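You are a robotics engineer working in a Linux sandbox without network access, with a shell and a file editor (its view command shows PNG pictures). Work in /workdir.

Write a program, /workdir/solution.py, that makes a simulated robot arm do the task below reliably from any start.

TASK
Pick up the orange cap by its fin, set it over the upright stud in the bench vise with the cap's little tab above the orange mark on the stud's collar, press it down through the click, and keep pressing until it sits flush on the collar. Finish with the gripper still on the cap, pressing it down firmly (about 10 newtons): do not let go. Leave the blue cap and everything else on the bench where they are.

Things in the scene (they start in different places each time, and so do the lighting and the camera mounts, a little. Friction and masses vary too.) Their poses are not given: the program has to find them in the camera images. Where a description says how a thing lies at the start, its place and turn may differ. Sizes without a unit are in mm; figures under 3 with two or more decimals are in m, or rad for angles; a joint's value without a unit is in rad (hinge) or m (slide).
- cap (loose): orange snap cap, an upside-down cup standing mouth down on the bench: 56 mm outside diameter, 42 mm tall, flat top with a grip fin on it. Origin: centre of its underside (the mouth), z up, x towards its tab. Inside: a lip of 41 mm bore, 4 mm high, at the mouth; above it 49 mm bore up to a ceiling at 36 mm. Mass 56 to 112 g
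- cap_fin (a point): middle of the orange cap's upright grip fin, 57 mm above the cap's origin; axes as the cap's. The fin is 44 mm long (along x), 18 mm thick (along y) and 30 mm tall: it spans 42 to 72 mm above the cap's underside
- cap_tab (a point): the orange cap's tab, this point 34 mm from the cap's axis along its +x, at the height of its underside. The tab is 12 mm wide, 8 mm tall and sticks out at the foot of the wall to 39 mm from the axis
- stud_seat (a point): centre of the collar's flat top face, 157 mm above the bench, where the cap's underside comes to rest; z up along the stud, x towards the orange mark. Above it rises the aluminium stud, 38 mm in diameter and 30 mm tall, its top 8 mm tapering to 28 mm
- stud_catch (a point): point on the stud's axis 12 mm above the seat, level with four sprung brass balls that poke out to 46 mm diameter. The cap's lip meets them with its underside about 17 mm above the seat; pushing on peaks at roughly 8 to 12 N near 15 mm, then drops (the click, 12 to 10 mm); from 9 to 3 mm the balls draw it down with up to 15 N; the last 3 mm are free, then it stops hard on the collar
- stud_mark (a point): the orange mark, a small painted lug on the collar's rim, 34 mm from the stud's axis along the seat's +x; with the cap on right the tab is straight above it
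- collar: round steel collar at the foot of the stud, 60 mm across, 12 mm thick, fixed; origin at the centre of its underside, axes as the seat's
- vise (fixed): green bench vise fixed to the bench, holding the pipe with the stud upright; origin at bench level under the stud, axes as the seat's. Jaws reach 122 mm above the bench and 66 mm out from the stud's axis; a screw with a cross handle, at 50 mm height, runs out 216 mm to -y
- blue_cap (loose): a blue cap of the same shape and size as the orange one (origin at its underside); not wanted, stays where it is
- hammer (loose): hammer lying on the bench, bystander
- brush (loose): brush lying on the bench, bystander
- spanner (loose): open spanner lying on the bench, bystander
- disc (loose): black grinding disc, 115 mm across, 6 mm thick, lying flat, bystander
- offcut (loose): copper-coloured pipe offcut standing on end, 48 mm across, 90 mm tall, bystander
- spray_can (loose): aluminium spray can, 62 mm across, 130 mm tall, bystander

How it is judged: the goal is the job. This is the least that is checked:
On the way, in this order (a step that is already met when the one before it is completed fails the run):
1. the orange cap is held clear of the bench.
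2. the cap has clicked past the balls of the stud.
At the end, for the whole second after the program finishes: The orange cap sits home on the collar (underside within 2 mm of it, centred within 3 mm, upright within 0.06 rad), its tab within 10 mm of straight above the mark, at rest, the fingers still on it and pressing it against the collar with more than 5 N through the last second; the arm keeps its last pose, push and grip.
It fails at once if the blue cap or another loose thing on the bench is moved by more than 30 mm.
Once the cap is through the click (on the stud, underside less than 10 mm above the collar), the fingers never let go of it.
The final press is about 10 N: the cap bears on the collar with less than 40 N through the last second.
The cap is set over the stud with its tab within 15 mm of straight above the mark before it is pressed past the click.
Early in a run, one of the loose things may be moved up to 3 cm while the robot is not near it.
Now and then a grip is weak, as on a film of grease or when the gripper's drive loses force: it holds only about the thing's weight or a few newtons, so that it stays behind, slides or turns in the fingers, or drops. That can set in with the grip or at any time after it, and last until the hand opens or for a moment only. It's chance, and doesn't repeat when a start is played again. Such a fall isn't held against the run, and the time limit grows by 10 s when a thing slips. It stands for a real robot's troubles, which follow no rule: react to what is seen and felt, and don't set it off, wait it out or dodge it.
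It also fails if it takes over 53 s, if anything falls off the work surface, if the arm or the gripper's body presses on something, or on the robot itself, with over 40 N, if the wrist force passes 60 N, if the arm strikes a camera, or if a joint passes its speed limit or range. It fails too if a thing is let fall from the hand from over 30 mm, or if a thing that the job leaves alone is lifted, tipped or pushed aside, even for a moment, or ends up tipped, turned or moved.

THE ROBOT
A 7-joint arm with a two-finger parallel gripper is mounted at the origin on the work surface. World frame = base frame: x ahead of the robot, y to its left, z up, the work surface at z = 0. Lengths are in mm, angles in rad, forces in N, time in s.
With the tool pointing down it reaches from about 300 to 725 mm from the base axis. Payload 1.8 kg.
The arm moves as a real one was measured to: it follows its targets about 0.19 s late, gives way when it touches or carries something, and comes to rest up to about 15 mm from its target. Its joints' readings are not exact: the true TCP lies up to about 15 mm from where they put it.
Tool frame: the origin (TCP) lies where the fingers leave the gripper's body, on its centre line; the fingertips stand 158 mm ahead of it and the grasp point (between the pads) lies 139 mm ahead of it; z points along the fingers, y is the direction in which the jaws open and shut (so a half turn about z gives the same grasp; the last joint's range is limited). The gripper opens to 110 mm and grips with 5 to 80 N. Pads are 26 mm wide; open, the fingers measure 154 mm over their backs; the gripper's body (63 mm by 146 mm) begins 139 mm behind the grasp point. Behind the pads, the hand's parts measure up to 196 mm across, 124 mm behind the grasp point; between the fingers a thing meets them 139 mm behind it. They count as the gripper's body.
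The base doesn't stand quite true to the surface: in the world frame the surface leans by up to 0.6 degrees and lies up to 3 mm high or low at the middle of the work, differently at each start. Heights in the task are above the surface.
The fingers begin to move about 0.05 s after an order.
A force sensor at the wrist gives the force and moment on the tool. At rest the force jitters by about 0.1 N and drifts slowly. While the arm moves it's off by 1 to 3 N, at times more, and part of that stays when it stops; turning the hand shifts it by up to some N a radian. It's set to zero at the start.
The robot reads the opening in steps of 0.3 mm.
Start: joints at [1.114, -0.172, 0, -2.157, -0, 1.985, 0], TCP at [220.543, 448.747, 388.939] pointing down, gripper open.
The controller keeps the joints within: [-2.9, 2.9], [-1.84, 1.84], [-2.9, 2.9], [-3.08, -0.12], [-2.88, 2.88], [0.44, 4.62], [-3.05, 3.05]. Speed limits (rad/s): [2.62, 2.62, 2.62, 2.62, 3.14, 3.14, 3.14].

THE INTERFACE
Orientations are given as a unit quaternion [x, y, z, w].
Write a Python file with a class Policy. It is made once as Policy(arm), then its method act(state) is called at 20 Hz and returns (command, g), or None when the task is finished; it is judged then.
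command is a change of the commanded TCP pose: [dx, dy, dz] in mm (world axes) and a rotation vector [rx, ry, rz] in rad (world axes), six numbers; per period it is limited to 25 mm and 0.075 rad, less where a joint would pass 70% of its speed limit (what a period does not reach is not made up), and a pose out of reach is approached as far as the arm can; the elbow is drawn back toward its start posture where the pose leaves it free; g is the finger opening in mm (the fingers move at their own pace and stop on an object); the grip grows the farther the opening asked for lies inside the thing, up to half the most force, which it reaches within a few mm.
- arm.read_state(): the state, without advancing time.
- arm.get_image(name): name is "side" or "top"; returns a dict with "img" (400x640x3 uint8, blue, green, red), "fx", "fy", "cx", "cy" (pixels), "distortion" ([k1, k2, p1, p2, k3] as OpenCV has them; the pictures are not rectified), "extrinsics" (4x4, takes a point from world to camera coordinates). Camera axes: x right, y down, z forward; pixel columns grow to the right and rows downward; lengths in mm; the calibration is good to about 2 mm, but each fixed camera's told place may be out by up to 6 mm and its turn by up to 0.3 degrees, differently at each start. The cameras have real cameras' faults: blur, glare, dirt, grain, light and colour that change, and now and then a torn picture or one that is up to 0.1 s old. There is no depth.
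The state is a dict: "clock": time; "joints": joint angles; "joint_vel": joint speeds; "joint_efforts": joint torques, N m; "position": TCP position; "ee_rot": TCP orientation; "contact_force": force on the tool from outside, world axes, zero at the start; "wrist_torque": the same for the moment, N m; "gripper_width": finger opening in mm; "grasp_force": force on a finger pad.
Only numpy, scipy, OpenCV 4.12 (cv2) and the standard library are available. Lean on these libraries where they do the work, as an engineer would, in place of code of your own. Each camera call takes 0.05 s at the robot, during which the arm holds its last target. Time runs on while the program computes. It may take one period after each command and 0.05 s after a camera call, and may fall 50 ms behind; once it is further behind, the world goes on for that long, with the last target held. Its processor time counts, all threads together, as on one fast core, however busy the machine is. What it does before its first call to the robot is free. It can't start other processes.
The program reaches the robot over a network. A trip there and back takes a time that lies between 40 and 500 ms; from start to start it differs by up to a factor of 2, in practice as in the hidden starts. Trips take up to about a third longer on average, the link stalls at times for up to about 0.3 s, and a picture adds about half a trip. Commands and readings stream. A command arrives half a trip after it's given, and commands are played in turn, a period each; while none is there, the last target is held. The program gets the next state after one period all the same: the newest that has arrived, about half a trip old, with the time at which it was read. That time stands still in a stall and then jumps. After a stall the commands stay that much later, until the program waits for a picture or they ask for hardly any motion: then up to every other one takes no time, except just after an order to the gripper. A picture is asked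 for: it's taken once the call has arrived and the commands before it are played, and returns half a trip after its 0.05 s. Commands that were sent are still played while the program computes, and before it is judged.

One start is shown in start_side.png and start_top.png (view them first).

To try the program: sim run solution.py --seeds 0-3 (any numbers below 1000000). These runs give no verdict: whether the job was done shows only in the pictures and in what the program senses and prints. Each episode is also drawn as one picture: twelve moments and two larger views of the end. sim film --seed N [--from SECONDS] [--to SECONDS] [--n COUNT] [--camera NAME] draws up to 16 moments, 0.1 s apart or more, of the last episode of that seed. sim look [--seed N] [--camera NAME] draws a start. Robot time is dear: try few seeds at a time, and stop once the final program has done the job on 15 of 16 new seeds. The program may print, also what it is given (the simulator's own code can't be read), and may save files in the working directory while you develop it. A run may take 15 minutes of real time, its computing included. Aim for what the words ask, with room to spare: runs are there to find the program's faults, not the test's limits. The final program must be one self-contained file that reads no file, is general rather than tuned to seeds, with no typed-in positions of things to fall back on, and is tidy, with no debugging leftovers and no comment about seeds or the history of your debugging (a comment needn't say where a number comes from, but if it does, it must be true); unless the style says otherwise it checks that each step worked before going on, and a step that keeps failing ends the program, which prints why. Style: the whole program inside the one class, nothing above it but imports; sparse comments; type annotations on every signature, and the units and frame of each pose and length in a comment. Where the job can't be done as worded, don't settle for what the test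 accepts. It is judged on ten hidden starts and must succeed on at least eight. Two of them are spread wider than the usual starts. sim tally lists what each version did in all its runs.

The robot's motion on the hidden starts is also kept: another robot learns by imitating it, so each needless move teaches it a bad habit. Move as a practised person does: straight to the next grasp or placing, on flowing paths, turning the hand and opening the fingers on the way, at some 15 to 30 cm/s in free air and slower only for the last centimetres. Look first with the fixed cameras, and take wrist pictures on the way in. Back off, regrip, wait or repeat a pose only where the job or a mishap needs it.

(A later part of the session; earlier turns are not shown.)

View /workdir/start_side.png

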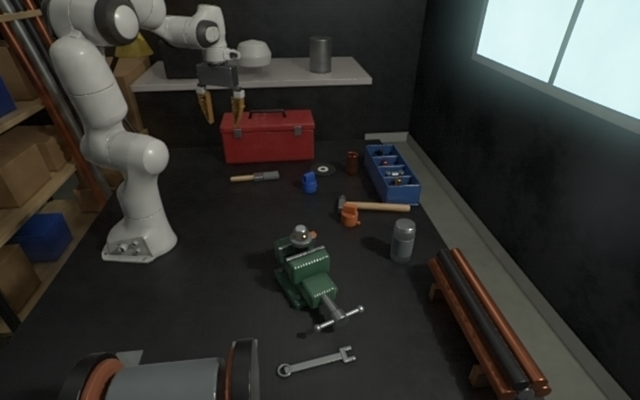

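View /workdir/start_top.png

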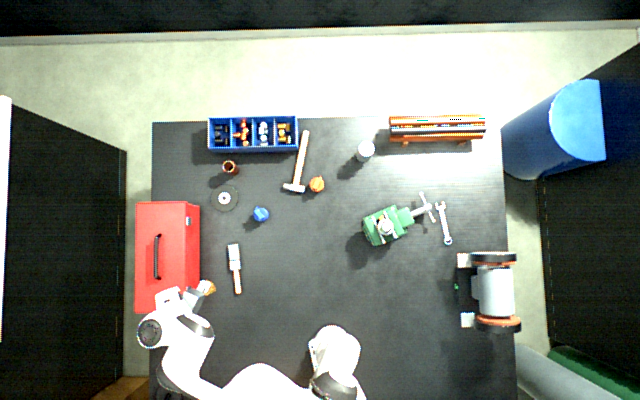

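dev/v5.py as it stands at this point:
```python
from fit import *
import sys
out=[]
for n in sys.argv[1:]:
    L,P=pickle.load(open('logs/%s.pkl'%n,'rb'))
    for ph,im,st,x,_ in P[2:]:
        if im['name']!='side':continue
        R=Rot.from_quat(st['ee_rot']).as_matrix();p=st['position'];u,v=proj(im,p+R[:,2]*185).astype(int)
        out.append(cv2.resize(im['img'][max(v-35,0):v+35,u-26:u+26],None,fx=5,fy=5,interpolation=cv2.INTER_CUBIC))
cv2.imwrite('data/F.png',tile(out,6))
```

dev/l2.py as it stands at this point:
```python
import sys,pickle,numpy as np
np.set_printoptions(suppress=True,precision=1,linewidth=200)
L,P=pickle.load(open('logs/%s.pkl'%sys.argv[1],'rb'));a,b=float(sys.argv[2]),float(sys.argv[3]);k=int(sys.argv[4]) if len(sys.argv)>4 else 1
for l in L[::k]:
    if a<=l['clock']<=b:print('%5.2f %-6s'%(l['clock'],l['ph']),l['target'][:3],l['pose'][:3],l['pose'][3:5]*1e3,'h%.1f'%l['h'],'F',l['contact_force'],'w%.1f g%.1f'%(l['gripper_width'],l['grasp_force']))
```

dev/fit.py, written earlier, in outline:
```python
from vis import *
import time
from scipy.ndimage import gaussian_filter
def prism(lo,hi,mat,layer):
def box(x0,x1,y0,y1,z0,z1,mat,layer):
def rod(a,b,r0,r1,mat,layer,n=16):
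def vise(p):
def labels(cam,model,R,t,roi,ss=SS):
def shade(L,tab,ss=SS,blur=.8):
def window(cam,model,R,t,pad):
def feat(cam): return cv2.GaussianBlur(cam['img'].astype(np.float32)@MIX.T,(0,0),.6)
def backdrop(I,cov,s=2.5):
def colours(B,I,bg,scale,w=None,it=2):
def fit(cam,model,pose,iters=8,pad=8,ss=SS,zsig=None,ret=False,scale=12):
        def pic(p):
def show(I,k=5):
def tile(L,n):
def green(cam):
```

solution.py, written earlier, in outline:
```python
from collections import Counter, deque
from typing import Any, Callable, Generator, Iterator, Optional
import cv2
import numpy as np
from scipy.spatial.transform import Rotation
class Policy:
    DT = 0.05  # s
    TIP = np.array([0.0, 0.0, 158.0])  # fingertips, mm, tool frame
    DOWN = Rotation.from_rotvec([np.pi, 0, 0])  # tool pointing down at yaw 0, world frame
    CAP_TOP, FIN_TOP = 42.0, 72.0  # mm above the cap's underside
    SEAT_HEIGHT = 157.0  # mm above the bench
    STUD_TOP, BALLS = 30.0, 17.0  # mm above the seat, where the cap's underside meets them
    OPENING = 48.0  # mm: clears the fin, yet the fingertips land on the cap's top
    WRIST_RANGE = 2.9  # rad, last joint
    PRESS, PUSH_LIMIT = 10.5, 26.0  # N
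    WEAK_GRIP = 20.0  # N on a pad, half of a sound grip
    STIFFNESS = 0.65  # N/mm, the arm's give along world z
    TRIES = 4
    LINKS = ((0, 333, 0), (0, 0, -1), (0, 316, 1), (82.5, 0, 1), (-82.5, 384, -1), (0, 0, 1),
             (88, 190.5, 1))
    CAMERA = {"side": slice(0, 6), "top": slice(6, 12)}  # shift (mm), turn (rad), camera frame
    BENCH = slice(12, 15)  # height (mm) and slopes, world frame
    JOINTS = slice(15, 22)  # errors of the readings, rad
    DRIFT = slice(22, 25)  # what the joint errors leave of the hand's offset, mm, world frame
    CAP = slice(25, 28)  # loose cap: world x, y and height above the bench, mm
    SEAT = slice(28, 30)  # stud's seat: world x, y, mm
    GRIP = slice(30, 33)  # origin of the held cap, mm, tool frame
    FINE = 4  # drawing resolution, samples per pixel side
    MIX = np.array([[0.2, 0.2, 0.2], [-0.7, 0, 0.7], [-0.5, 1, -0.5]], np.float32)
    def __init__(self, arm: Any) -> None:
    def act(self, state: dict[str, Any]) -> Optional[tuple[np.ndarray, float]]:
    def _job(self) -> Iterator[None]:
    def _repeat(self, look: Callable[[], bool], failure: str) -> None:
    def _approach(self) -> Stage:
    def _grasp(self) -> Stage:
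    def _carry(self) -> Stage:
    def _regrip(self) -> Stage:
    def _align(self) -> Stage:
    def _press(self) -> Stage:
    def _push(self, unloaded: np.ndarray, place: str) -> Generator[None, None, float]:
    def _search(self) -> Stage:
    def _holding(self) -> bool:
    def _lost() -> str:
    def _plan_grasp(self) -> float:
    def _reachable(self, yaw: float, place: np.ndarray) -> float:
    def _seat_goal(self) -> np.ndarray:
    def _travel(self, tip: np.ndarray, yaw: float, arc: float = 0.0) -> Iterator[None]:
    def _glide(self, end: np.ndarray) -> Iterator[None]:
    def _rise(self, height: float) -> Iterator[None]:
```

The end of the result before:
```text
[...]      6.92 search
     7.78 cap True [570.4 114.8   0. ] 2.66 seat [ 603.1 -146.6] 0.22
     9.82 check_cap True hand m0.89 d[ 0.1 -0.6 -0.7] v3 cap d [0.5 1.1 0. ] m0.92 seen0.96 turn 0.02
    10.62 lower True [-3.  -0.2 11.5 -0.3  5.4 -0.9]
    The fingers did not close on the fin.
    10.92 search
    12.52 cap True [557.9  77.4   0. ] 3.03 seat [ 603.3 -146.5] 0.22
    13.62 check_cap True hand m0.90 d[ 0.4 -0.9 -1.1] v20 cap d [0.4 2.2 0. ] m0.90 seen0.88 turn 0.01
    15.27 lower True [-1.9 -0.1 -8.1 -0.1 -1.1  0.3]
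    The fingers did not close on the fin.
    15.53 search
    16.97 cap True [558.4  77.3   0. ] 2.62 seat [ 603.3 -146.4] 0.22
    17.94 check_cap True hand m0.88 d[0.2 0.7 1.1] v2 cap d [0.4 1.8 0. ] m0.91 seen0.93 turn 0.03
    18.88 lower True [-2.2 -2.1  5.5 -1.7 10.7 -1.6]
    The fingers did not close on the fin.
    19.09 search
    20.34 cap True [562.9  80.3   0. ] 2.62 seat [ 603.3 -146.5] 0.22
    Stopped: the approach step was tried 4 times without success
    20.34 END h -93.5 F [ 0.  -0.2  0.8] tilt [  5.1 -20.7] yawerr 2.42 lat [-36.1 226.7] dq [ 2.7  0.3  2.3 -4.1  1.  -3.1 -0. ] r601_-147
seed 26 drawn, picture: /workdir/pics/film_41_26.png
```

```bash
cd /workdir; python3 dev/v5.py r601_-147 r595_-268 r429_-206 r618_-98; python3 dev/l2.py r595_-268 6 8.6 2; echo; python3 dev/l2.py r429_-206 4.5 9 3; echo;  python3 dev/l2.py r468_-185 12.8 16 2
```

View /workdir/data/F.png

View /workdir/pics/film_41_26.png

```text
 6.08        [536.  175.4  45. ] [532.8 170.5  45.1] [-0.5 -0.6] h46.4 F [-0.4 -0.3  2.7] w41.1 g1.1
 6.18        [536.  175.4  45. ] [533.8 170.6  45.3] [ 1.1 -3. ] h46.6 F [-0.7 -0.5  1.8] w16.0 g40.2
 6.29 travel [536.  175.4  49.5] [532.6 171.4  42.9] [0.9 0.4] h-156.6 F [-1.3 -1.   4. ] w16.0 g40.3
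 6.39 travel [536.  175.4  47.6] [532.5 171.6  42.9] [1.6 0.7] h-156.7 F [-0.9 -0.6  0.9] w18.0 g3.0
 6.47 travel [536.  175.4  45.1] [532.4 171.7  42.8] [2.1 0.9] h-156.7 F [-0.5 -0.8  1.1] w18.0 g2.0
 6.59 travel [536.  175.4  45. ] [532.4 171.7  42.8] [2.7 1.1] h-156.7 F [-0.3 -0.7  1. ] w18.0 g1.9
 6.69 travel [536.  175.4  45. ] [532.4 171.7  42.8] [3.3 1.3] h-156.8 F [-0.5 -1.   1.3] w18.0 g1.9
 6.79 travel [536.  175.4  45. ] [532.4 171.7  42.8] [3.9 1.4] h-156.8 F [-0.6 -1.1  1.2] w18.0 g1.9
 6.88 travel [536.  175.4  45. ] [532.4 171.8  42.8] [4.4 1.5] h-156.8 F [-0.4 -0.9  1.4] w18.0 g1.9
 6.99 travel [536.  175.4  45. ] [532.  172.3  42.6] [5.  2.1] h-157.0 F [-1.5 -0.3  1.2] w40.3 g0.9
 7.22        [536.  175.4  44.6] [532.1 173.2  42.5] [6.3 2.2] h-157.1 F [-1.2 -0.7  2.1] w47.9 g1.0
 7.33        [536.  175.4  44.6] [532.6 173.1  42.6] [6.8 1.2] h-157.0 F [ 0.2 -0.7  1.5] w36.4 g0.7
 7.34        [536.  175.4  44.6] [532.7 173.1  42.7] [7.  0.8] h-157.0 F [ 0.2 -1.   1.6] w31.0 g0.7
 7.51        [536.  175.4  44.6] [532.9 172.9  42.7] [7.5 0.6] h-157.0 F [-0.4 -0.8  2.6] w15.8 g40.0
 7.62 travel [536.  175.4  49.2] [533.1 172.7  42.8] [7.8 0.4] h-156.7 F [-0.4 -0.9  2.6] w15.8 g40.0
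 7.72 travel [536.  175.4  61.8] [533.1 172.7  42.8] [8.  0.4] h-156.7 F [-0.4 -1.   3. ] w15.8 g40.0
 7.83 travel [536.  175.4  80.7] [533.1 172.7  42.8] [8.3 0.5] h-156.7 F [-0.6 -1.1  3.2] w15.8 g40.0
 7.92 travel [536.  175.4 104.5] [533.1 172.7  42.9] [8.6 0.5] h-156.7 F [-0.2 -0.9  1.2] w15.8 g39.9
 8.03 travel [536.3 173.  131.3] [533.5 172.9  43.6] [ 9.5 -0.7] h-155.9 F [-0.6 -1.  -1.5] w15.8 g39.9
 8.12 travel [537.4 165.1 159.5] [534.2 173.7  48.2] [11.2 -3.3] h-151.4 F [-0.9 -0.1 -3.3] w15.8 g39.9
 8.22 travel [539.  152.1 187.6] [534.5 174.6  61.3] [12.9 -2.3] h-138.3 F [ 0.4 -0.3 -2.5] w15.8 g39.9
 8.32 travel [541.2 134.7 213.8] [535.9 175.7  85.7] [16.1 -2.2] h-113.9 F [ 0.6 -0.8 -1.8] w15.8 g39.9
 8.42 travel [543.9 113.4 236.5] [537.2 175.  112.2] [19.6 -3.6] h-87.4 F [ 0.3 -0.3 -1.2] w15.8 g39.9
 8.52 travel [547.   88.9 254. ] [538.6 169.9 143.6] [23.7 -5.6] h-56.0 F [-1.8 -0.1  0.6] w15.8 g39.9

 4.56 travel [452.6 345.5  45. ] [449.9 340.5  42.7] [ 4.1 -1.6] h-156.7 F [-0.2  0.1  4.3] w16.0 g40.7
 4.71 travel [452.6 345.5  60.9] [449.8 340.5  42.7] [ 4.7 -1.1] h-156.7 F [-0.2 -0.2  4.8] w16.0 g40.7
 4.85 travel [452.6 345.5  91.3] [450.  340.6  43. ] [ 5.6 -1. ] h-156.4 F [-0.1  0.1 -0.8] w16.0 g40.6
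 5.00 travel [452.6 343.6 130.5] [450.6 342.1  48.7] [ 9.9 -4.1] h-150.7 F [-0.6  0.2 -2.6] w16.0 g40.6
 5.16 travel [452.2 332.1 172.9] [450.8 344.3  74.8] [13.6 -1.7] h-124.6 F [-0.9 -0.2 -1.7] w16.0 g40.6
 5.30 travel [451.6 311.5 213. ] [451.7 344.8 114.2] [20.1 -1. ] h-85.2 F [ 0.1  0.6 -0.9] w16.0 g40.6
 5.46 travel [450.8 283.  245.2] [451.1 336.4 163.6] [27.  -0.5] h-35.8 F [ 1.6  0.4 -2. ] w16.0 g40.6
 5.61 travel [449.7 247.9 263.9] [450.4 316.3 206.2] [28.4 -1. ] h6.8 F [-0.4  1.1 -0.6] w16.0 g40.6
 5.76 travel [448.6 207.6 266.6] [450.7 286.1 239. ] [27.  -1.3] h39.6 F [0.7 0.5 0.4] w16.0 g40.6
 5.91 travel [447.3 163.3 266.6] [453.6 250.  259.7] [24.4 -1.9] h60.3 F [-0.5  1.4  0.3] w16.0 g40.6
 6.05 travel [445.9 116.5 266.6] [455.5 210.6 264.1] [19.9 -0. ] h64.7 F [-1.1  2.6 -1.3] w16.0 g40.6
 6.21 travel [444.5  68.3 266.6] [455.2 161.7 261.2] [13.1  6.2] h61.8 F [-0.6  1.6 -0.7] w16.0 g40.6
 6.35 travel [443.1  20.2 266.6] [453.9 115.7 259.5] [9.4 9.6] h60.1 F [ 0.5  0.9 -2.4] w16.0 g40.6
 6.50 travel [441.7 -26.6 266.6] [451.8  66.2 259.8] [8.3 9.8] h60.4 F [-0.7  0.2  0. ] w16.0 g40.6
 6.66 travel [440.4 -70.7 266.6] [448.9  14.7 260.5] [8.8 8.1] h61.2 F [-0.2 -1.2 -1.2] w16.0 g40.6
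 6.81 travel [ 439.2 -110.9  266.6] [445.9 -30.3 260.8] [10.3  5.9] h61.4 F [-0.6  0.2 -1.2] w16.0 g40.6
 6.95 travel [ 438.2 -145.8  266.6] [442.3 -66.  259.7] [10.9  6.2] h60.4 F [-0.  -0.4  0. ] w16.0 g40.6
 7.10 travel [ 437.4 -174.1  266.6] [ 436.  -102.1  257.9] [14.   7.9] h58.5 F [-0.7 -0.5 -2.3] w16.0 g40.6
 7.22 travel [ 436.8 -194.5  265.1] [ 431.8 -130.1  258.4] [18.  5.] h59.0 F [ 1.2 -0.6 -0.4] w16.0 g40.6
 7.22 travel [ 436.5 -205.6  260.3] [ 431.8 -130.1  258.4] [18.  5.] h59.0 F [ 1.2 -0.6 -0.4] w16.0 g40.6
 7.56 travel [ 436.4 -207.3  256.7] [ 427.4 -183.2  259.4] [9.4 6. ] h60.0 F [-0.2 -0.3 -0.4] w16.0 g40.6
 7.70        [ 436.4 -207.3  256.6] [ 426.9 -191.5  257.4] [ 4.3 12.9] h58.0 F [ 0.4  0.3 -1.2] w16.0 g40.6
 7.86        [ 436.4 -207.3  256.6] [ 425.4 -201.9  252.8] [-2.  19.8] h53.4 F [-0.8 -0.1 -0.9] w16.0 g40.6
 8.01 lower  [ 437.6 -208.   255.3] [ 426.4 -204.4  249. ] [-7.  24.9] h56.0 F [-0.1  0.  -0.6] w16.0 g40.6
 8.28 lower  [ 438.5 -208.5  250.3] [ 426.4 -204.3  249. ] [-7.  24.8] h56.0 F [ 0.   0.4 -0.4] w16.0 g40.6
 8.57 lower  [ 439.5 -208.9  245.3] [ 426.2 -204.7  249.2] [-7.6 24.9] h56.2 F [-0.   0.5 -0.7] w16.0 g40.6
 8.72 lower  [ 441.5 -209.9  237.6] [ 426.9 -205.   249.2] [-7.  22.8] h56.2 F [-0.5  0.5 -0.4] w16.0 g40.6
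 8.88 lower  [ 441.8 -210.1  231.5] [ 429.7 -206.5  248. ] [-5.7 16.1] h54.9 F [ 0.1  0.1 -0.6] w16.0 g40.6

13.15        [ 464.  -204.2  232.3] [ 463.7 -191.4  227.1] [-4.6 -5.1] h29.2 F [-2.6 -2.1  6.1] w16.0 g40.0
13.24        [ 464.  -204.2  242.3] [ 463.7 -191.4  227.1] [-4.7 -5.2] h29.2 F [-2.6 -2.2  5.8] w16.0 g40.0
13.36        [ 464.  -204.2  247.1] [ 463.8 -191.4  227.2] [-4.8 -5.4] h29.4 F [-1.9 -2.2  2.2] w16.0 g40.0
13.45        [ 464.  -204.2  247.1] [ 463.9 -191.4  227.5] [-5.2 -6. ] h29.7 F [-1.2 -2.8 -0.8] w16.0 g40.0
13.47        [ 464.  -204.2  247.1] [ 463.9 -191.4  227.6] [-5.2 -6.1] h29.8 F [-1.  -3.  -0.7] w16.0 g40.0
13.66 lower  [ 464.1 -201.3  246.6] [ 464.4 -191.8  230.2] [ -7.3 -10.9] h32.4 F [-1.  -2.7 -0.5] w16.0 g40.0
13.76 lower  [ 464.1 -199.3  246.6] [ 464.6 -192.   231.3] [ -8.2 -12.9] h33.5 F [-1.  -2.8 -0.6] w16.0 g40.0
13.86 lower  [ 464.1 -197.8  246.6] [ 464.6 -192.   231.8] [ -8.6 -13.7] h34.0 F [-0.8 -2.7 -0.9] w16.0 g40.0
13.96 lower  [ 464.  -196.5  246.6] [ 464.9 -191.4  231.8] [ -8.8 -13.6] h34.0 F [-1.1 -2.9 -0.6] w16.0 g40.0
14.05 lower  [ 463.8 -195.4  246.6] [ 465.4 -190.3  231.8] [ -9.2 -13.5] h34.0 F [-0.6 -2.8 -1.1] w16.0 g40.0
14.15 lower  [ 463.4 -194.6  246.6] [ 465.8 -188.8  231.8] [ -9.5 -12.9] h33.9 F [-1.  -2.6 -1.1] w16.0 g40.0
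14.26 lower  [ 463.2 -194.2  246. ] [ 465.6 -187.3  231.6] [ -9.1 -10.7] h33.7 F [-1.1 -2.5 -0.8] w16.0 g40.0
14.35 lower  [ 463.2 -193.9  244. ] [ 465.1 -186.3  231.4] [-8.5 -8.3] h33.6 F [-0.6 -2.3 -1. ] w16.0 g40.0
14.46 lower  [ 463.4 -193.8  241.5] [ 464.3 -185.5  231.5] [-7.5 -5.3] h33.6 F [-0.7 -2.7 -0.3] w16.0 g40.0
14.55 lower  [ 463.6 -193.6  239. ] [ 463.8 -185.1  231.6] [-6.8 -3.4] h33.8 F [-0.9 -2.6 -0.7] w16.0 g40.0
14.66 lower  [ 463.9 -193.5  236.5] [ 463.3 -184.9  231.5] [-6.3 -2.1] h33.6 F [-1.  -2.7 -0.3] w16.0 g40.0
14.76 lower  [ 464.2 -193.4  234. ] [ 463.2 -184.9  231.4] [-6.1 -1.8] h33.6 F [-0.8 -2.9 -0.4] w16.0 g40.0
14.85 lower  [ 464.5 -193.2  231.5] [ 463.1 -184.9  230.9] [-5.7 -0.7] h33.0 F [-1.1 -2.8 -0.1] w16.0 g40.0
14.94 lower  [ 464.9 -193.1  229. ] [ 462.9 -184.8  229.6] [-4.8  1.6] h31.7 F [-1.  -2.7 -0.6] w16.0 g40.0
15.05 lower  [ 465.4 -193.1  226.5] [ 462.5 -184.6  227.4] [-3.2  5.7] h29.6 F [-0.8 -2.6 -0.3] w16.0 g40.0
15.15 lower  [ 466.  -193.1  224. ] [ 462.  -184.4  225.2] [-1.6  9.9] h27.3 F [-1.2 -2.9 -0.4] w16.0 g40.0
15.25 lower  [ 466.7 -193.1  221.5] [ 461.6 -184.2  222.9] [ 0.1 14.1] h25.0 F [-0.6 -3.  -0.5] w16.0 g40.0
15.36 lower  [ 467.2 -193.1  219. ] [ 462.2 -184.2  221.5] [ 0.3 14.9] h23.6 F [-0.1 -2.   0.8] w16.0 g40.0
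15.45 lower  [ 467.4 -193.1  216.5] [ 462.8 -184.3  220.6] [-0.1 14.1] h22.7 F [ 0.1 -1.6  1.1] w16.0 g40.0
15.55 push   [ 467.5 -193.1  213.8] [ 463.6 -184.1  219.3] [-0.6 12.2] h21.4 F [-0.3 -0.9  1.3] w16.0 g40.0
15.65 push   [ 467.5 -193.1  210.8] [ 463.5 -183.6  216.8] [-0.5 11.5] h18.9 F [ 0.2 -1.3 -0.3] w16.0 g40.0
15.75 push   [ 467.5 -193.1  207.8] [ 464.3 -183.5  214.4] [-0.8  8.2] h16.5 F [-1.2 -1.   4.2] w16.0 g40.0
15.86 push   [ 467.5 -193.1  204.8] [ 464.7 -183.3  214.1] [-0.1  6.6] h16.2 F [-1.5 -0.6  5.9] w16.0 g40.1
15.96 push   [ 467.5 -193.1  201.8] [ 464.9 -183.3  213.9] [-0.2  6. ] h16.0 F [-1.9 -0.7  7.8] w16.0 g40.1
```

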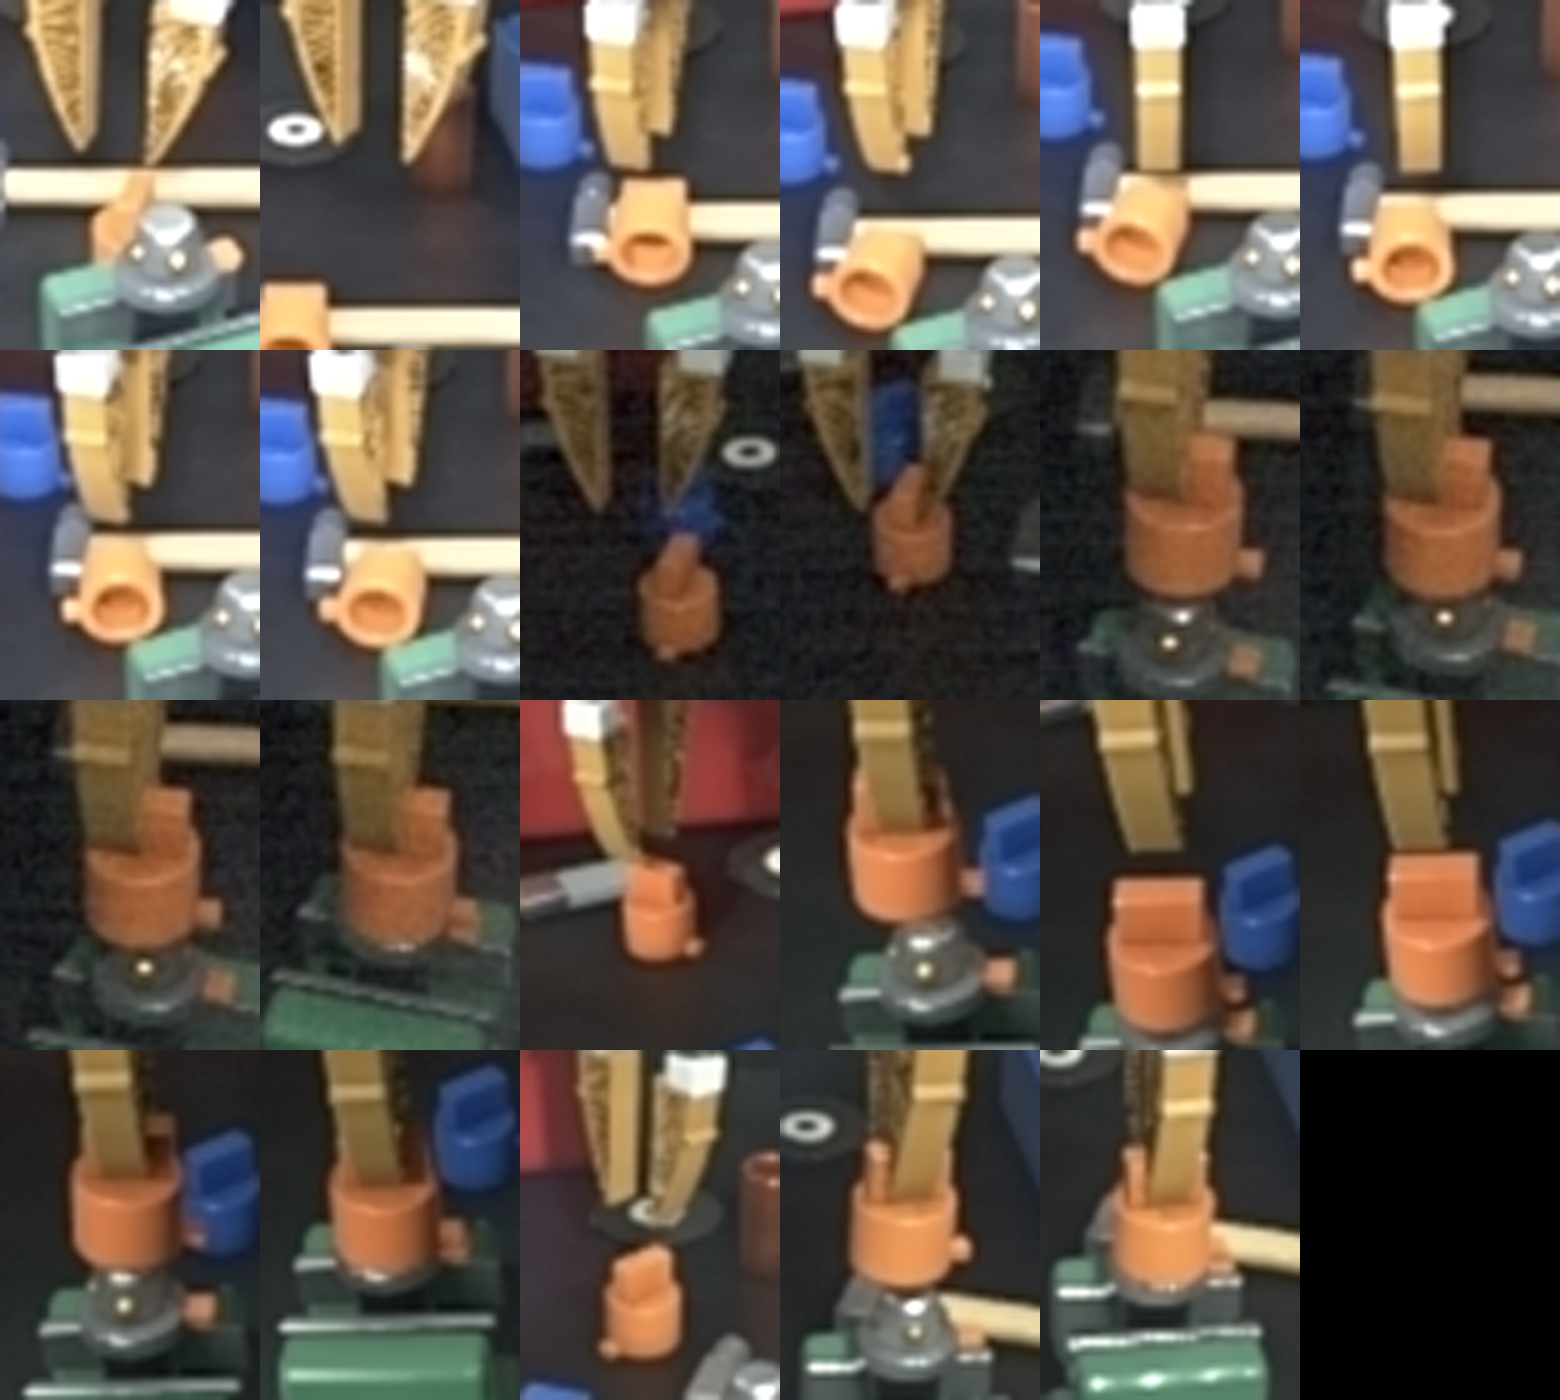

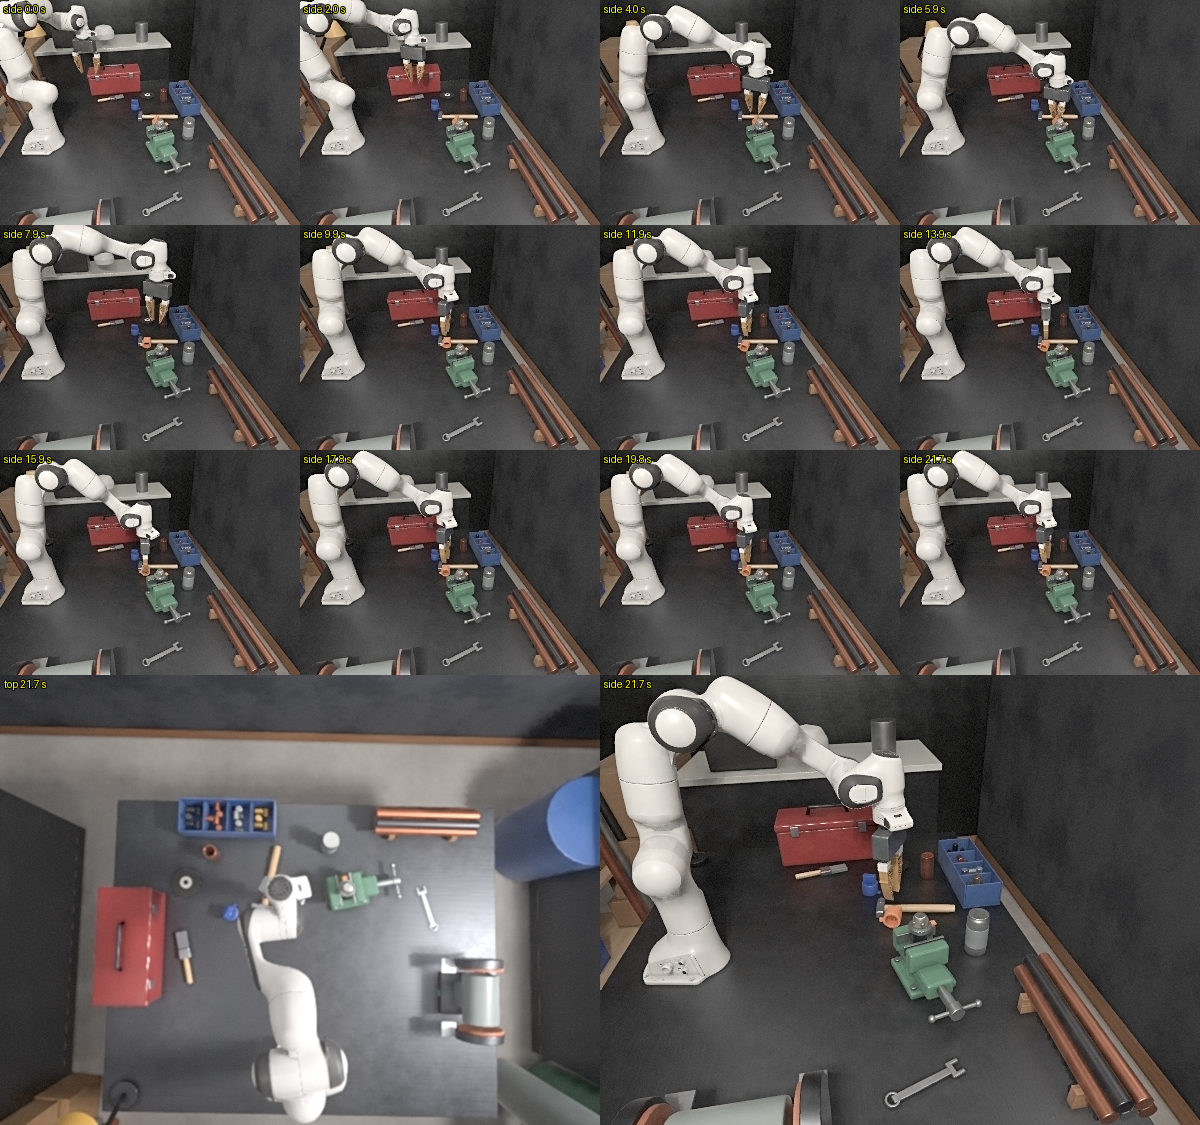

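```bash
cd /workdir; cat > dev/h2.py <<'E'
import sys,glob;sys.path.insert(0,'/workdir')
from fit import *
from solution import Policy
np.set_printoptions(suppress=True,precision=1,linewidth=200)
out=[]
for f in sorted(glob.glob('logs/*.pkl')):
    L,P=pickle.load(open(f,'rb'))
    if len(P[0][3])!=33:continue
    for ph,v,st,x,(cy,vy,ht) in P[1:]:
        if v['name']!='side':continue
        p=Policy(None);p.state=st;p.x=x.copy();p.cap_yaw,p.vise_yaw,p.held_turn=cy,vy,ht
        v=dict(v,colours=cv2.GaussianBlur(cv2.transform(v['img'].astype('f4'),p.MIX),(0,0),.6));v=p._mounted(v,x)
        held=st['gripper_width']<20
        ig=p._cover(v,[p._held_body()] if held else [p._cap_body()] if st['clock']>1 else []);b=p._hand_body();u0=p._project(v,b[2]);s='%-14s %5.1f %s'%(f[5:-4],st['clock'],'held' if held else '    ')
        sn=p._project(v,p._snap(v,b,ig,6)[2])-u0;s+=' snap %s'%sn
        for reach,rounds in((6,5),(0,5),(0,12)):
            ft=p._fit(v,b,None,ig,rounds=rounds,reach=reach);s+=' | %s m%.2f'%(p._project(v,ft['body'][2])-u0,ft['match'])
        if held:
            b=p._held_body();ft=p._fit(v,b,1,p._cover(v,[p._hand_body()]),reach=8);s+=' || cap %s'%(p._project(v,ft['body'][2])-p._project(v,b[2]))
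        print(s)
E
OMP_NUM_THREADS=1 python3 dev/h2.py
```

```text
r390_-248        0.2      snap [-2.  1.] | [-2.5 -0.2] m0.92 | [-2.3 -0.5] m0.92 | [-2.6 -0.4] m0.92
r390_-248        4.3      snap [ 1. -1.] | [ 0.3 -0.1] m0.92 | [0.2 0.1] m0.92 | [0.2 0.2] m0.92
r390_-248        6.6      snap [ 1. -0.] | [0.2 0.5] m0.91 | [0.1 0.5] m0.91 | [0.1 0.5] m0.91
r390_-248        9.9 held snap [ 1. -1.] | [ 1.4 -0.9] m0.83 | [ 1.4 -0.8] m0.83 | [ 1.5 -0.8] m0.83 || cap [ 1.5 -1.8]
r390_-248       13.3 held snap [ 0. -1.] | [-0.1 -0.5] m0.71 | [-0.1 -0.3] m0.71 | [-0.1 -0.4] m0.71 || cap [0.1 0.8]
r429_-206        0.2      snap [-1.  0.] | [-1.  -1.4] m0.72 | [-1.  -1.4] m0.72 | [-1.1 -1.8] m0.71
r429_-206        2.9      snap [-5.  1.] | [-1.2  1. ] m0.75 | [-0.4  0.5] m0.80 | [-0.4  0.7] m0.80
r429_-206        8.3 held snap [ 0. -1.] | [0.7 0.4] m0.80 | [0.7 0.4] m0.81 | [0.7 0.4] m0.80 || cap [ 0.2 -1.8]
r429_-206       11.5      snap [ 0. -2.] | [ 0.  -1.7] m0.87 | [ 0.1 -1.5] m0.87 | [ 0.  -1.7] m0.87
r429_-206       12.4      snap [0. 0.] | [ 0. -0.] m0.84 | [ 0. -0.] m0.84 | [ 0.  -0.1] m0.83
r429_-206       14.8 held snap [-1.  1.] | [-0.   1.9] m0.80 | [0.1 1.8] m0.80 | [0.1 2. ] m0.80 || cap [-0.1 -0.5]
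r429_-206       18.9 held snap [-1. -0.] | [-0.1  1. ] m0.69 | [-0.  1.] m0.69 | [-0.   1.1] m0.69 || cap [1.  0.1]
r461_-155        0.3      snap [-2.  1.] | [-2.8 -0.6] m0.90 | [-2.5 -1. ] m0.91 | [-2.8 -1. ] m0.91
r461_-155        3.6      snap [0. 1.] | [-0.5  1. ] m0.84 | [-0.5  0.8] m0.84 | [-0.6  1. ] m0.84
r461_-155        8.6 held snap [ 2. -0.] | [1.2 0. ] m0.86 | [1.  0.2] m0.86 | [1.1 0.1] m0.86 || cap [ 2.  -1.4]
r461_-155       10.3 held snap [3. 1.] | [1.1 0.6] m0.89 | [1.  0.7] m0.89 | [1.  0.6] m0.89 || cap [ 0.7 -0.8]
r461_-155       10.4 held snap [ 2. -2.] | [ 0.5 -1.7] m0.90 | [ 0.4 -1.4] m0.90 | [ 0.4 -1.6] m0.90 || cap [ 0.2 -2.2]
r461_-155       15.6 held snap [2. 1.] | [0.3 0.2] m0.86 | [0.1 0.1] m0.86 | [0.2 0.1] m0.86 || cap [0.3 0.7]
r468_-185        0.2      snap [-2.  3.] | [-2.1  2.2] m0.95 | [-2.  2.] m0.94 | [-2.1  2.2] m0.95
r468_-185        3.9      snap [1. 0.] | [0.4 0.3] m0.90 | [0.4 0.3] m0.90 | [0.4 0.4] m0.90
r468_-185       10.8 held snap [ 1. -1.] | [1.  0.9] m0.82 | [1. 1.] m0.82 | [1.  0.9] m0.82 || cap [ 0.5 -1.1]
r468_-185       13.0 held snap [-1. -1.] | [0.1 0.1] m0.85 | [0.3 0.1] m0.85 | [0.3 0.1] m0.85 || cap [ 0.1 -0.1]
r468_-185       13.1 held snap [-1. -0.] | [0.2 2.1] m0.84 | [0.3 2.1] m0.84 | [0.3 2.1] m0.84 || cap [0.1 1.6]
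r468_-185       17.8 held snap [ 0. -1.] | [0.3 0.2] m0.81 | [0.3 0.2] m0.81 | [0.3 0.2] m0.81 || cap [0.4 0.4]
r523_-57         0.2      snap [-1.  3.] | [-1.7  1.6] m0.94 | [-1.7  1.5] m0.94 | [-1.7  1.6] m0.94
r523_-57         4.6      snap [0. 1.] | [0.2 0.4] m0.87 | [0.2 0.3] m0.87 | [0.3 0.3] m0.87
r523_-57         9.1 held snap [-3.  0.] | [-0.2  0.2] m0.84 | [ 0.2 -0. ] m0.85 | [ 0.2 -0.1] m0.85 || cap [ 0.1 -0.7]
r523_-57        13.2 held snap [0. 0.] | [0.2 0.1] m0.85 | [0.2 0.1] m0.85 | [0.2 0.1] m0.85 || cap [-0.4  0.4]
r595_-268        0.2      snap [-2.  2.] | [-2.2  1.3] m0.93 | [-2.1  1.2] m0.93 | [-2.2  1.3] m0.93
r595_-268        4.5      snap [-1. -1.] | [-0.6  0.5] m0.92 | [-0.6  0.5] m0.92 | [-0.6  0.6] m0.92
r595_-268        7.2      snap [0. 0.] | [0.2 0.1] m0.90 | [0.2 0.1] m0.90 | [0.2 0.1] m0.90
r595_-268       11.0 held snap [0. 0.] | [0.  1.4] m0.57 | [0.  1.4] m0.57 | [0.  1.4] m0.58 || cap [ 1.1 -1.5]
r595_-268       12.8 held snap [-4. -1.] | [-4.8  0.9] m0.36 | [-3.8  1.2] m0.26 | [-4.9  1.5] m0.39 || cap [-4.  0.]
r595_-268       12.9 held snap [-4. -3.] | [-4.9 -0.8] m0.36 | [-3.8  0.1] m0.27 | [-5.   0.1] m0.40 || cap [ 0.1 -1.2]
r595_-268       17.7 held snap [-4. -2.] | [-5.   0.5] m0.28 | [-3.5  0.7] m0.10 | [-5.1  1.6] m0.35 || cap [-0.5  0.7]
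r596_-227        0.2      snap [-2. -1.] | [-2.3 -1.8] m0.95 | [-2.2 -1.8] m0.95 | [-2.3 -1.8] m0.95
r596_-227        2.6      snap [0. 0.] | [-0.5  0.4] m0.81 | [-0.5  0.4] m0.81 | [-0.5  0.5] m0.82
r596_-227        7.9 held snap [ 0. -1.] | [0.4 0.1] m0.80 | [0.4 0.1] m0.80 | [0.5 0.1] m0.80 || cap [ 1.2 -1.3]
r596_-227       12.1 held snap [ 0. -1.] | [-0.1 -0. ] m0.57 | [-0.1  0. ] m0.57 | [-0.1  0. ] m0.57 || cap [0.3 0.1]
r601_-147        0.2      snap [-3.  1.] | [-2.8  1.3] m0.92 | [-2.1  1.1] m0.89 | [-2.8  1.3] m0.92
r601_-147        3.9      snap [0. 0.] | [-0.6  0.2] m0.94 | [-0.6  0.2] m0.94 | [-0.6  0.3] m0.94
r601_-147        7.8      snap [ 0. -1.] | [-0.  -0.4] m0.96 | [ 0.  -0.4] m0.96 | [ 0.  -0.4] m0.96
r601_-147        9.8      snap [0. 0.] | [0.  0.5] m0.89 | [0.  0.5] m0.89 | [0.  0.5] m0.89
r601_-147       12.5      snap [ 0. -1.] | [0.2 0. ] m0.89 | [0.1 0.1] m0.89 | [0.1 0.1] m0.89
r601_-147       13.6      snap [0. 0.] | [0.3 1.1] m0.90 | [0.3 1.1] m0.90 | [0.3 1.1] m0.90
r601_-147       17.0      snap [ 0. -1.] | [ 0.  -0.2] m0.88 | [0.1 0.1] m0.87 | [0.1 0.1] m0.87
r601_-147       17.9      snap [ 0. -1.] | [ 0.  -0.6] m0.88 | [ 0.  -0.4] m0.88 | [ 0.  -0.6] m0.88
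r601_-147       20.3      snap [ 0. -1.] | [ 0.  -0.1] m0.87 | [0.  0.1] m0.87 | [0.  0.1] m0.87
r618_-98         0.2      snap [-2.  4.] | [-2.7  2.6] m0.92 | [-1.8  1.8] m0.88 | [-2.7  2.5] m0.92
r618_-98         3.2      snap [-0.  0.] | [-0.2  0.3] m0.93 | [-0.2  0.3] m0.93 | [-0.2  0.4] m0.93
r618_-98        10.4 held snap [ 1. -1.] | [-0.5 -0.1] m0.85 | [-0.5  0.1] m0.85 | [-0.6  0.1] m0.85 || cap [-1.5 -0.9]
r618_-98        14.5 held snap [1. 0.] | [0.1 0.8] m0.81 | [0.  0.8] m0.81 | [0.  0.8] m0.81 || cap [0.6 0.3]
r621_-180        0.2      snap [-3.  2.] | [-4.3  1. ] m0.92 | [-1.   0.2] m0.82 | [-3.9  0.6] m0.91
r621_-180        4.4      snap [-2.  1.] | [-0.2  0.8] m0.94 | [-0.1  0.8] m0.94 | [-0.1  0.8] m0.94
r621_-180        9.9 held snap [-1. -0.] | [0.1 1.2] m0.83 | [0.3 1. ] m0.83 | [0.3 1.2] m0.83 || cap [ 0.4 -0.2]
r621_-180       13.8 held snap [-1. -1.] | [ 0.  -0.1] m0.84 | [ 0.1 -0.1] m0.84 | [ 0.1 -0.1] m0.83 || cap [ 0.1 -0.6]
r621_-180       17.4 held snap [ 0. -1.] | [0.  0.3] m0.83 | [0.  0.3] m0.83 | [0.1 0.3] m0.83 || cap [0.1 0.6]
```

```bash
cd /workdir; cat > dev/h3.py <<'E'
import sys,glob;sys.path.insert(0,'/workdir')
from fit import *
from solution import Policy
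np.set_printoptions(suppress=True,precision=1,linewidth=200)
out=[]
for n,ts in (('r468_-185',(10.8,13.0,17.8)),('r429_-206',(8.3,18.9)),('r595_-268',(11.0,))):
    L,P=pickle.load(open('logs/%s.pkl'%n,'rb'));x0=None
    for ph,v,st,x,(cy,vy,ht) in P[1:]:
        if v['name']!='side' or min(abs(st['clock']-t) for t in ts)>.05:continue
        x0=x if x0 is None else x0;x=x0
        p=Policy(None);p.state=st;p.x=x.copy();p.cap_yaw,p.vise_yaw,p.held_turn=cy,vy,ht
        v=dict(v,colours=cv2.GaussianBlur(cv2.transform(v['img'].astype('f4'),p.MIX),(0,0),.6));v=p._mounted(v,x)
        h=p._fit(v,p._hand_body(),None,p._cover(v,[p._held_body()]),rounds=8)['body'];c=p._fit(v,p._held_body(),1,p._cover(v,[p._hand_body()]),reach=8)['body']
        print(n,st['clock'],p._project(v,h[2])-p._project(v,p._hand_body()[2]),p._project(v,c[2])-p._project(v,p._held_body()[2]),p._pose()[3:5]*1e3)
        u,w=p._project(v,c[2]).astype(int);win=(u-26,w-125,u+26,w+25);k=6
        I=cv2.resize(v['img'][win[1]:win[3],win[0]:win[2]],None,fx=k,fy=k,interpolation=cv2.INTER_CUBIC);I=np.clip(I*(150/np.percentile(I,85)),0,255).astype('u1')
        for b,col in((h,(0,255,0)),(c,(255,0,0)),(p._vise_body(),(255,0,255))):
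            l,t=p._draw(v,b,win,k);m=(t[:,::4]@np.arange(1,t.shape[1]//4+1))[l].astype('u1');I[cv2.dilate(m,np.ones((2,2)))!=m]=col
        out.append(I)
cv2.imwrite('data/F.png',tile(out,6))
E
OMP_NUM_THREADS=1 python3 dev/h3.py
```

View /workdir/data/F.png

```text
r468_-185 10.7917 [1. 1.] [ 0.5 -1.1] [26.9 23.2]
r468_-185 12.9917 [0.9 0.9] [ 0.5 -1.1] [-9.9 -6.6]
r468_-185 17.775 [1.  0.5] [ 0.9 -0.5] [-7.3 -5.1]
r429_-206 8.2583 [0.7 0.4] [ 0.2 -1.8] [-6.6 25.7]
r429_-206 18.925 [0.7 0.7] [ 0.7 -1.9] [-13.1 -10. ]
r595_-268 11.0417 [0.  1.4] [ 1.1 -1.5] [-6.8  5.8]
```

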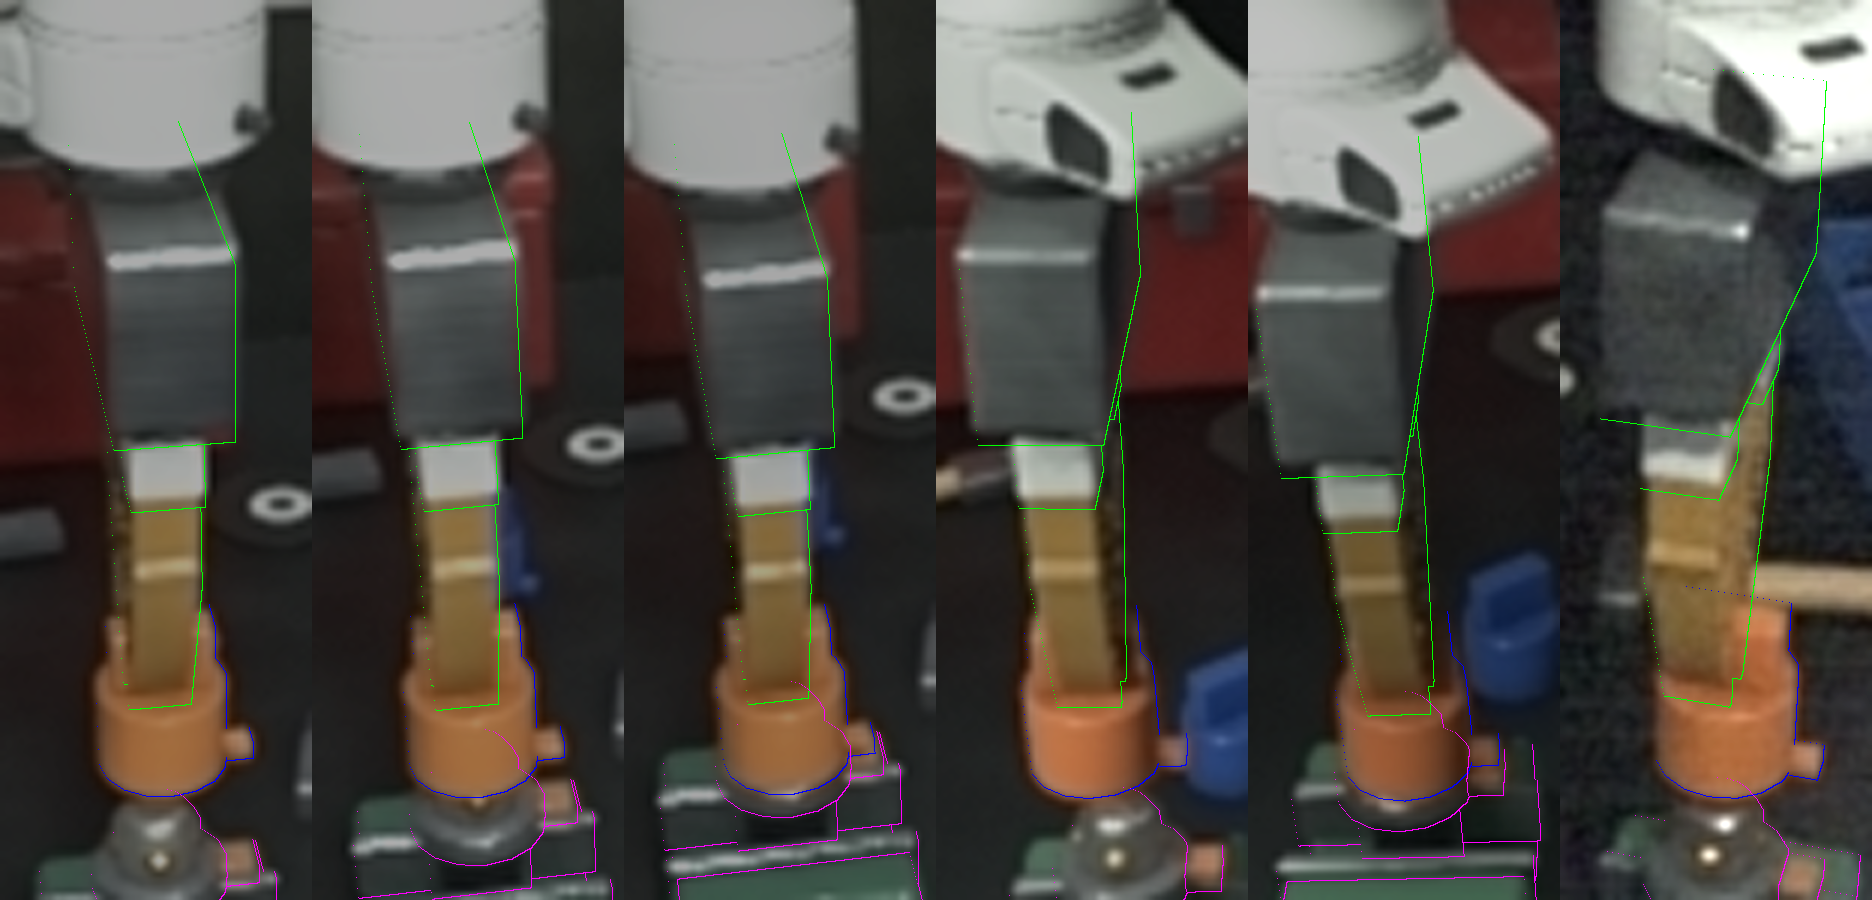

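```bash
cd /workdir; cat > dev/h4.py <<'E'
import sys,glob;sys.path.insert(0,'/workdir')
from fit import *
from solution import Policy
np.set_printoptions(suppress=True,precision=2,linewidth=200)
items=[]
for f in sorted(glob.glob('logs/*.pkl')):
    L,P=pickle.load(open(f,'rb'));x0=None
    if 'r434' in f:continue
    for ph,v,st,x,(cy,vy,ht) in P[1:]:
        if v['name']!='side' or st['gripper_width']>20:continue
        if len(x)==29:x=np.r_[x[:22],0,0,0,x[22:24],0,x[24:]]
        if x0 is not None:continue
        x0=x
        p=Policy(None);p.state=st;p.x=x.copy();p.cap_yaw,p.vise_yaw,p.held_turn=cy,vy,ht
        v=dict(v,colours=cv2.GaussianBlur(cv2.transform(v['img'].astype('f4'),p.MIX),(0,0),.6));v=p._mounted(v,x)
        c=p._fit(v,p._held_body(),1,p._cover(v,[p._hand_body()]),reach=8)['body']
        items.append((f,p,v,p._project(v,c[2])-p._project(v,p._held_body()[2])))
def test(name,mk):
    R=[];M=[]
    for f,p,v,dc in items:
        b=p._hand_body();parts,mask=mk(p,b[0]);b=(parts,*b[1:]);ig=p._cover(v,[p._held_body()]+([(mask,*b[1:])] if mask else []))
        ft=p._fit(v,b,None,ig,rounds=6);R.append(dc-(p._project(v,ft['body'][2])-p._project(v,b[2])));M.append(ft['match'])
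    R=np.array(R);print(name,R.mean(0),R.std(0),'match',np.min(M).round(2),'\n  ',R[:,1].round(1))
test('now',lambda p,h:(h,None))
test('nobody',lambda p,h:(h[1:],[h[0]]))
test('lowbody',lambda p,h:([p._box((-22,22),(-73,73),(-30,.6),2,2)]+h[1:],[p._box((-30,30),(-76,76),(-120,-25),0,0)]))
test('lowbody2',lambda p,h:([p._box((-22,22),(-73,73),(-30,.6),2,2)]+h[1:],[p._box((-30,30),(-76,76),(-120,-12),0,0)]))
print([f[5:-4] for f,*_ in items])
out=[]
for f,p,v,dc in items[:8]:
    b=p._hand_body();b=p._shifted(v,b,dc);u,w=p._project(v,b[2]).astype(int);win=(u-24,w-25,u+24,w+70);k=5
    I=cv2.resize(v['img'][win[1]:win[3],win[0]:win[2]],None,fx=k,fy=k,interpolation=cv2.INTER_CUBIC);I=np.clip(I*(150/np.percentile(I,85)),0,255).astype('u1')
    l,t=p._draw(v,b,win,k);m=(t[:,::4]@np.arange(1,4))[l].astype('u1');I[cv2.dilate(m,np.ones((3,3)))!=m]=(0,255,0);out.append(I)
cv2.imwrite('data/F.png',tile(out,8))
E
OMP_NUM_THREADS=1 python3 dev/h4.py
```

View /workdir/data/F.png

```text
now [-0.03 -1.19] [1.13 0.65] match 0.58 
   [-1.  -2.2 -1.1 -0.7 -1.6 -2.  -1.3 -0.6 -0.6 -0.3 -0.7 -0.6 -1.4 -0.6 -1.3 -3.  -1.4 -0.9 -1.3]
nobody [-0.   -0.33] [1.11 0.28] match 0.92 
   [-0.5 -0.5  0.1  0.  -0.7 -0.2 -0.2 -0.2 -0.3 -0.2 -0.5 -0.5 -0.4 -0.1 -0.5 -1.1 -0.1 -0.1 -0.4]
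lowbody [-0.03 -0.68] [1.1  0.43] match 0.9 
   [-0.5 -1.4  0.  -0.3 -0.8 -1.4 -0.7 -0.3 -0.5 -0.2 -0.3 -0.7 -0.7 -0.3 -0.9 -1.7 -0.6 -0.6 -0.7]
lowbody2 [-0.01 -0.65] [1.11 0.38] match 0.91 
   [-0.5 -1.2  0.  -0.2 -0.8 -1.3 -0.6 -0.3 -0.6 -0.3 -0.6 -0.8 -0.8 -0.4 -0.8 -1.6 -0.5 -0.5 -0.7]
['r390_-248', 'r429_-206', 'r444_-76', 'r451_-283', 'r461_-155', 'r468_-185', 'r517_-102', 'r521_-126', 'r523_-57', 'r527_-11', 'r541_-49', 'r558_-122', 'r575_-86', 'r580_-146', 'r589_-293', 'r595_-268', 'r596_-227', 'r618_-98', 'r621_-180']
```

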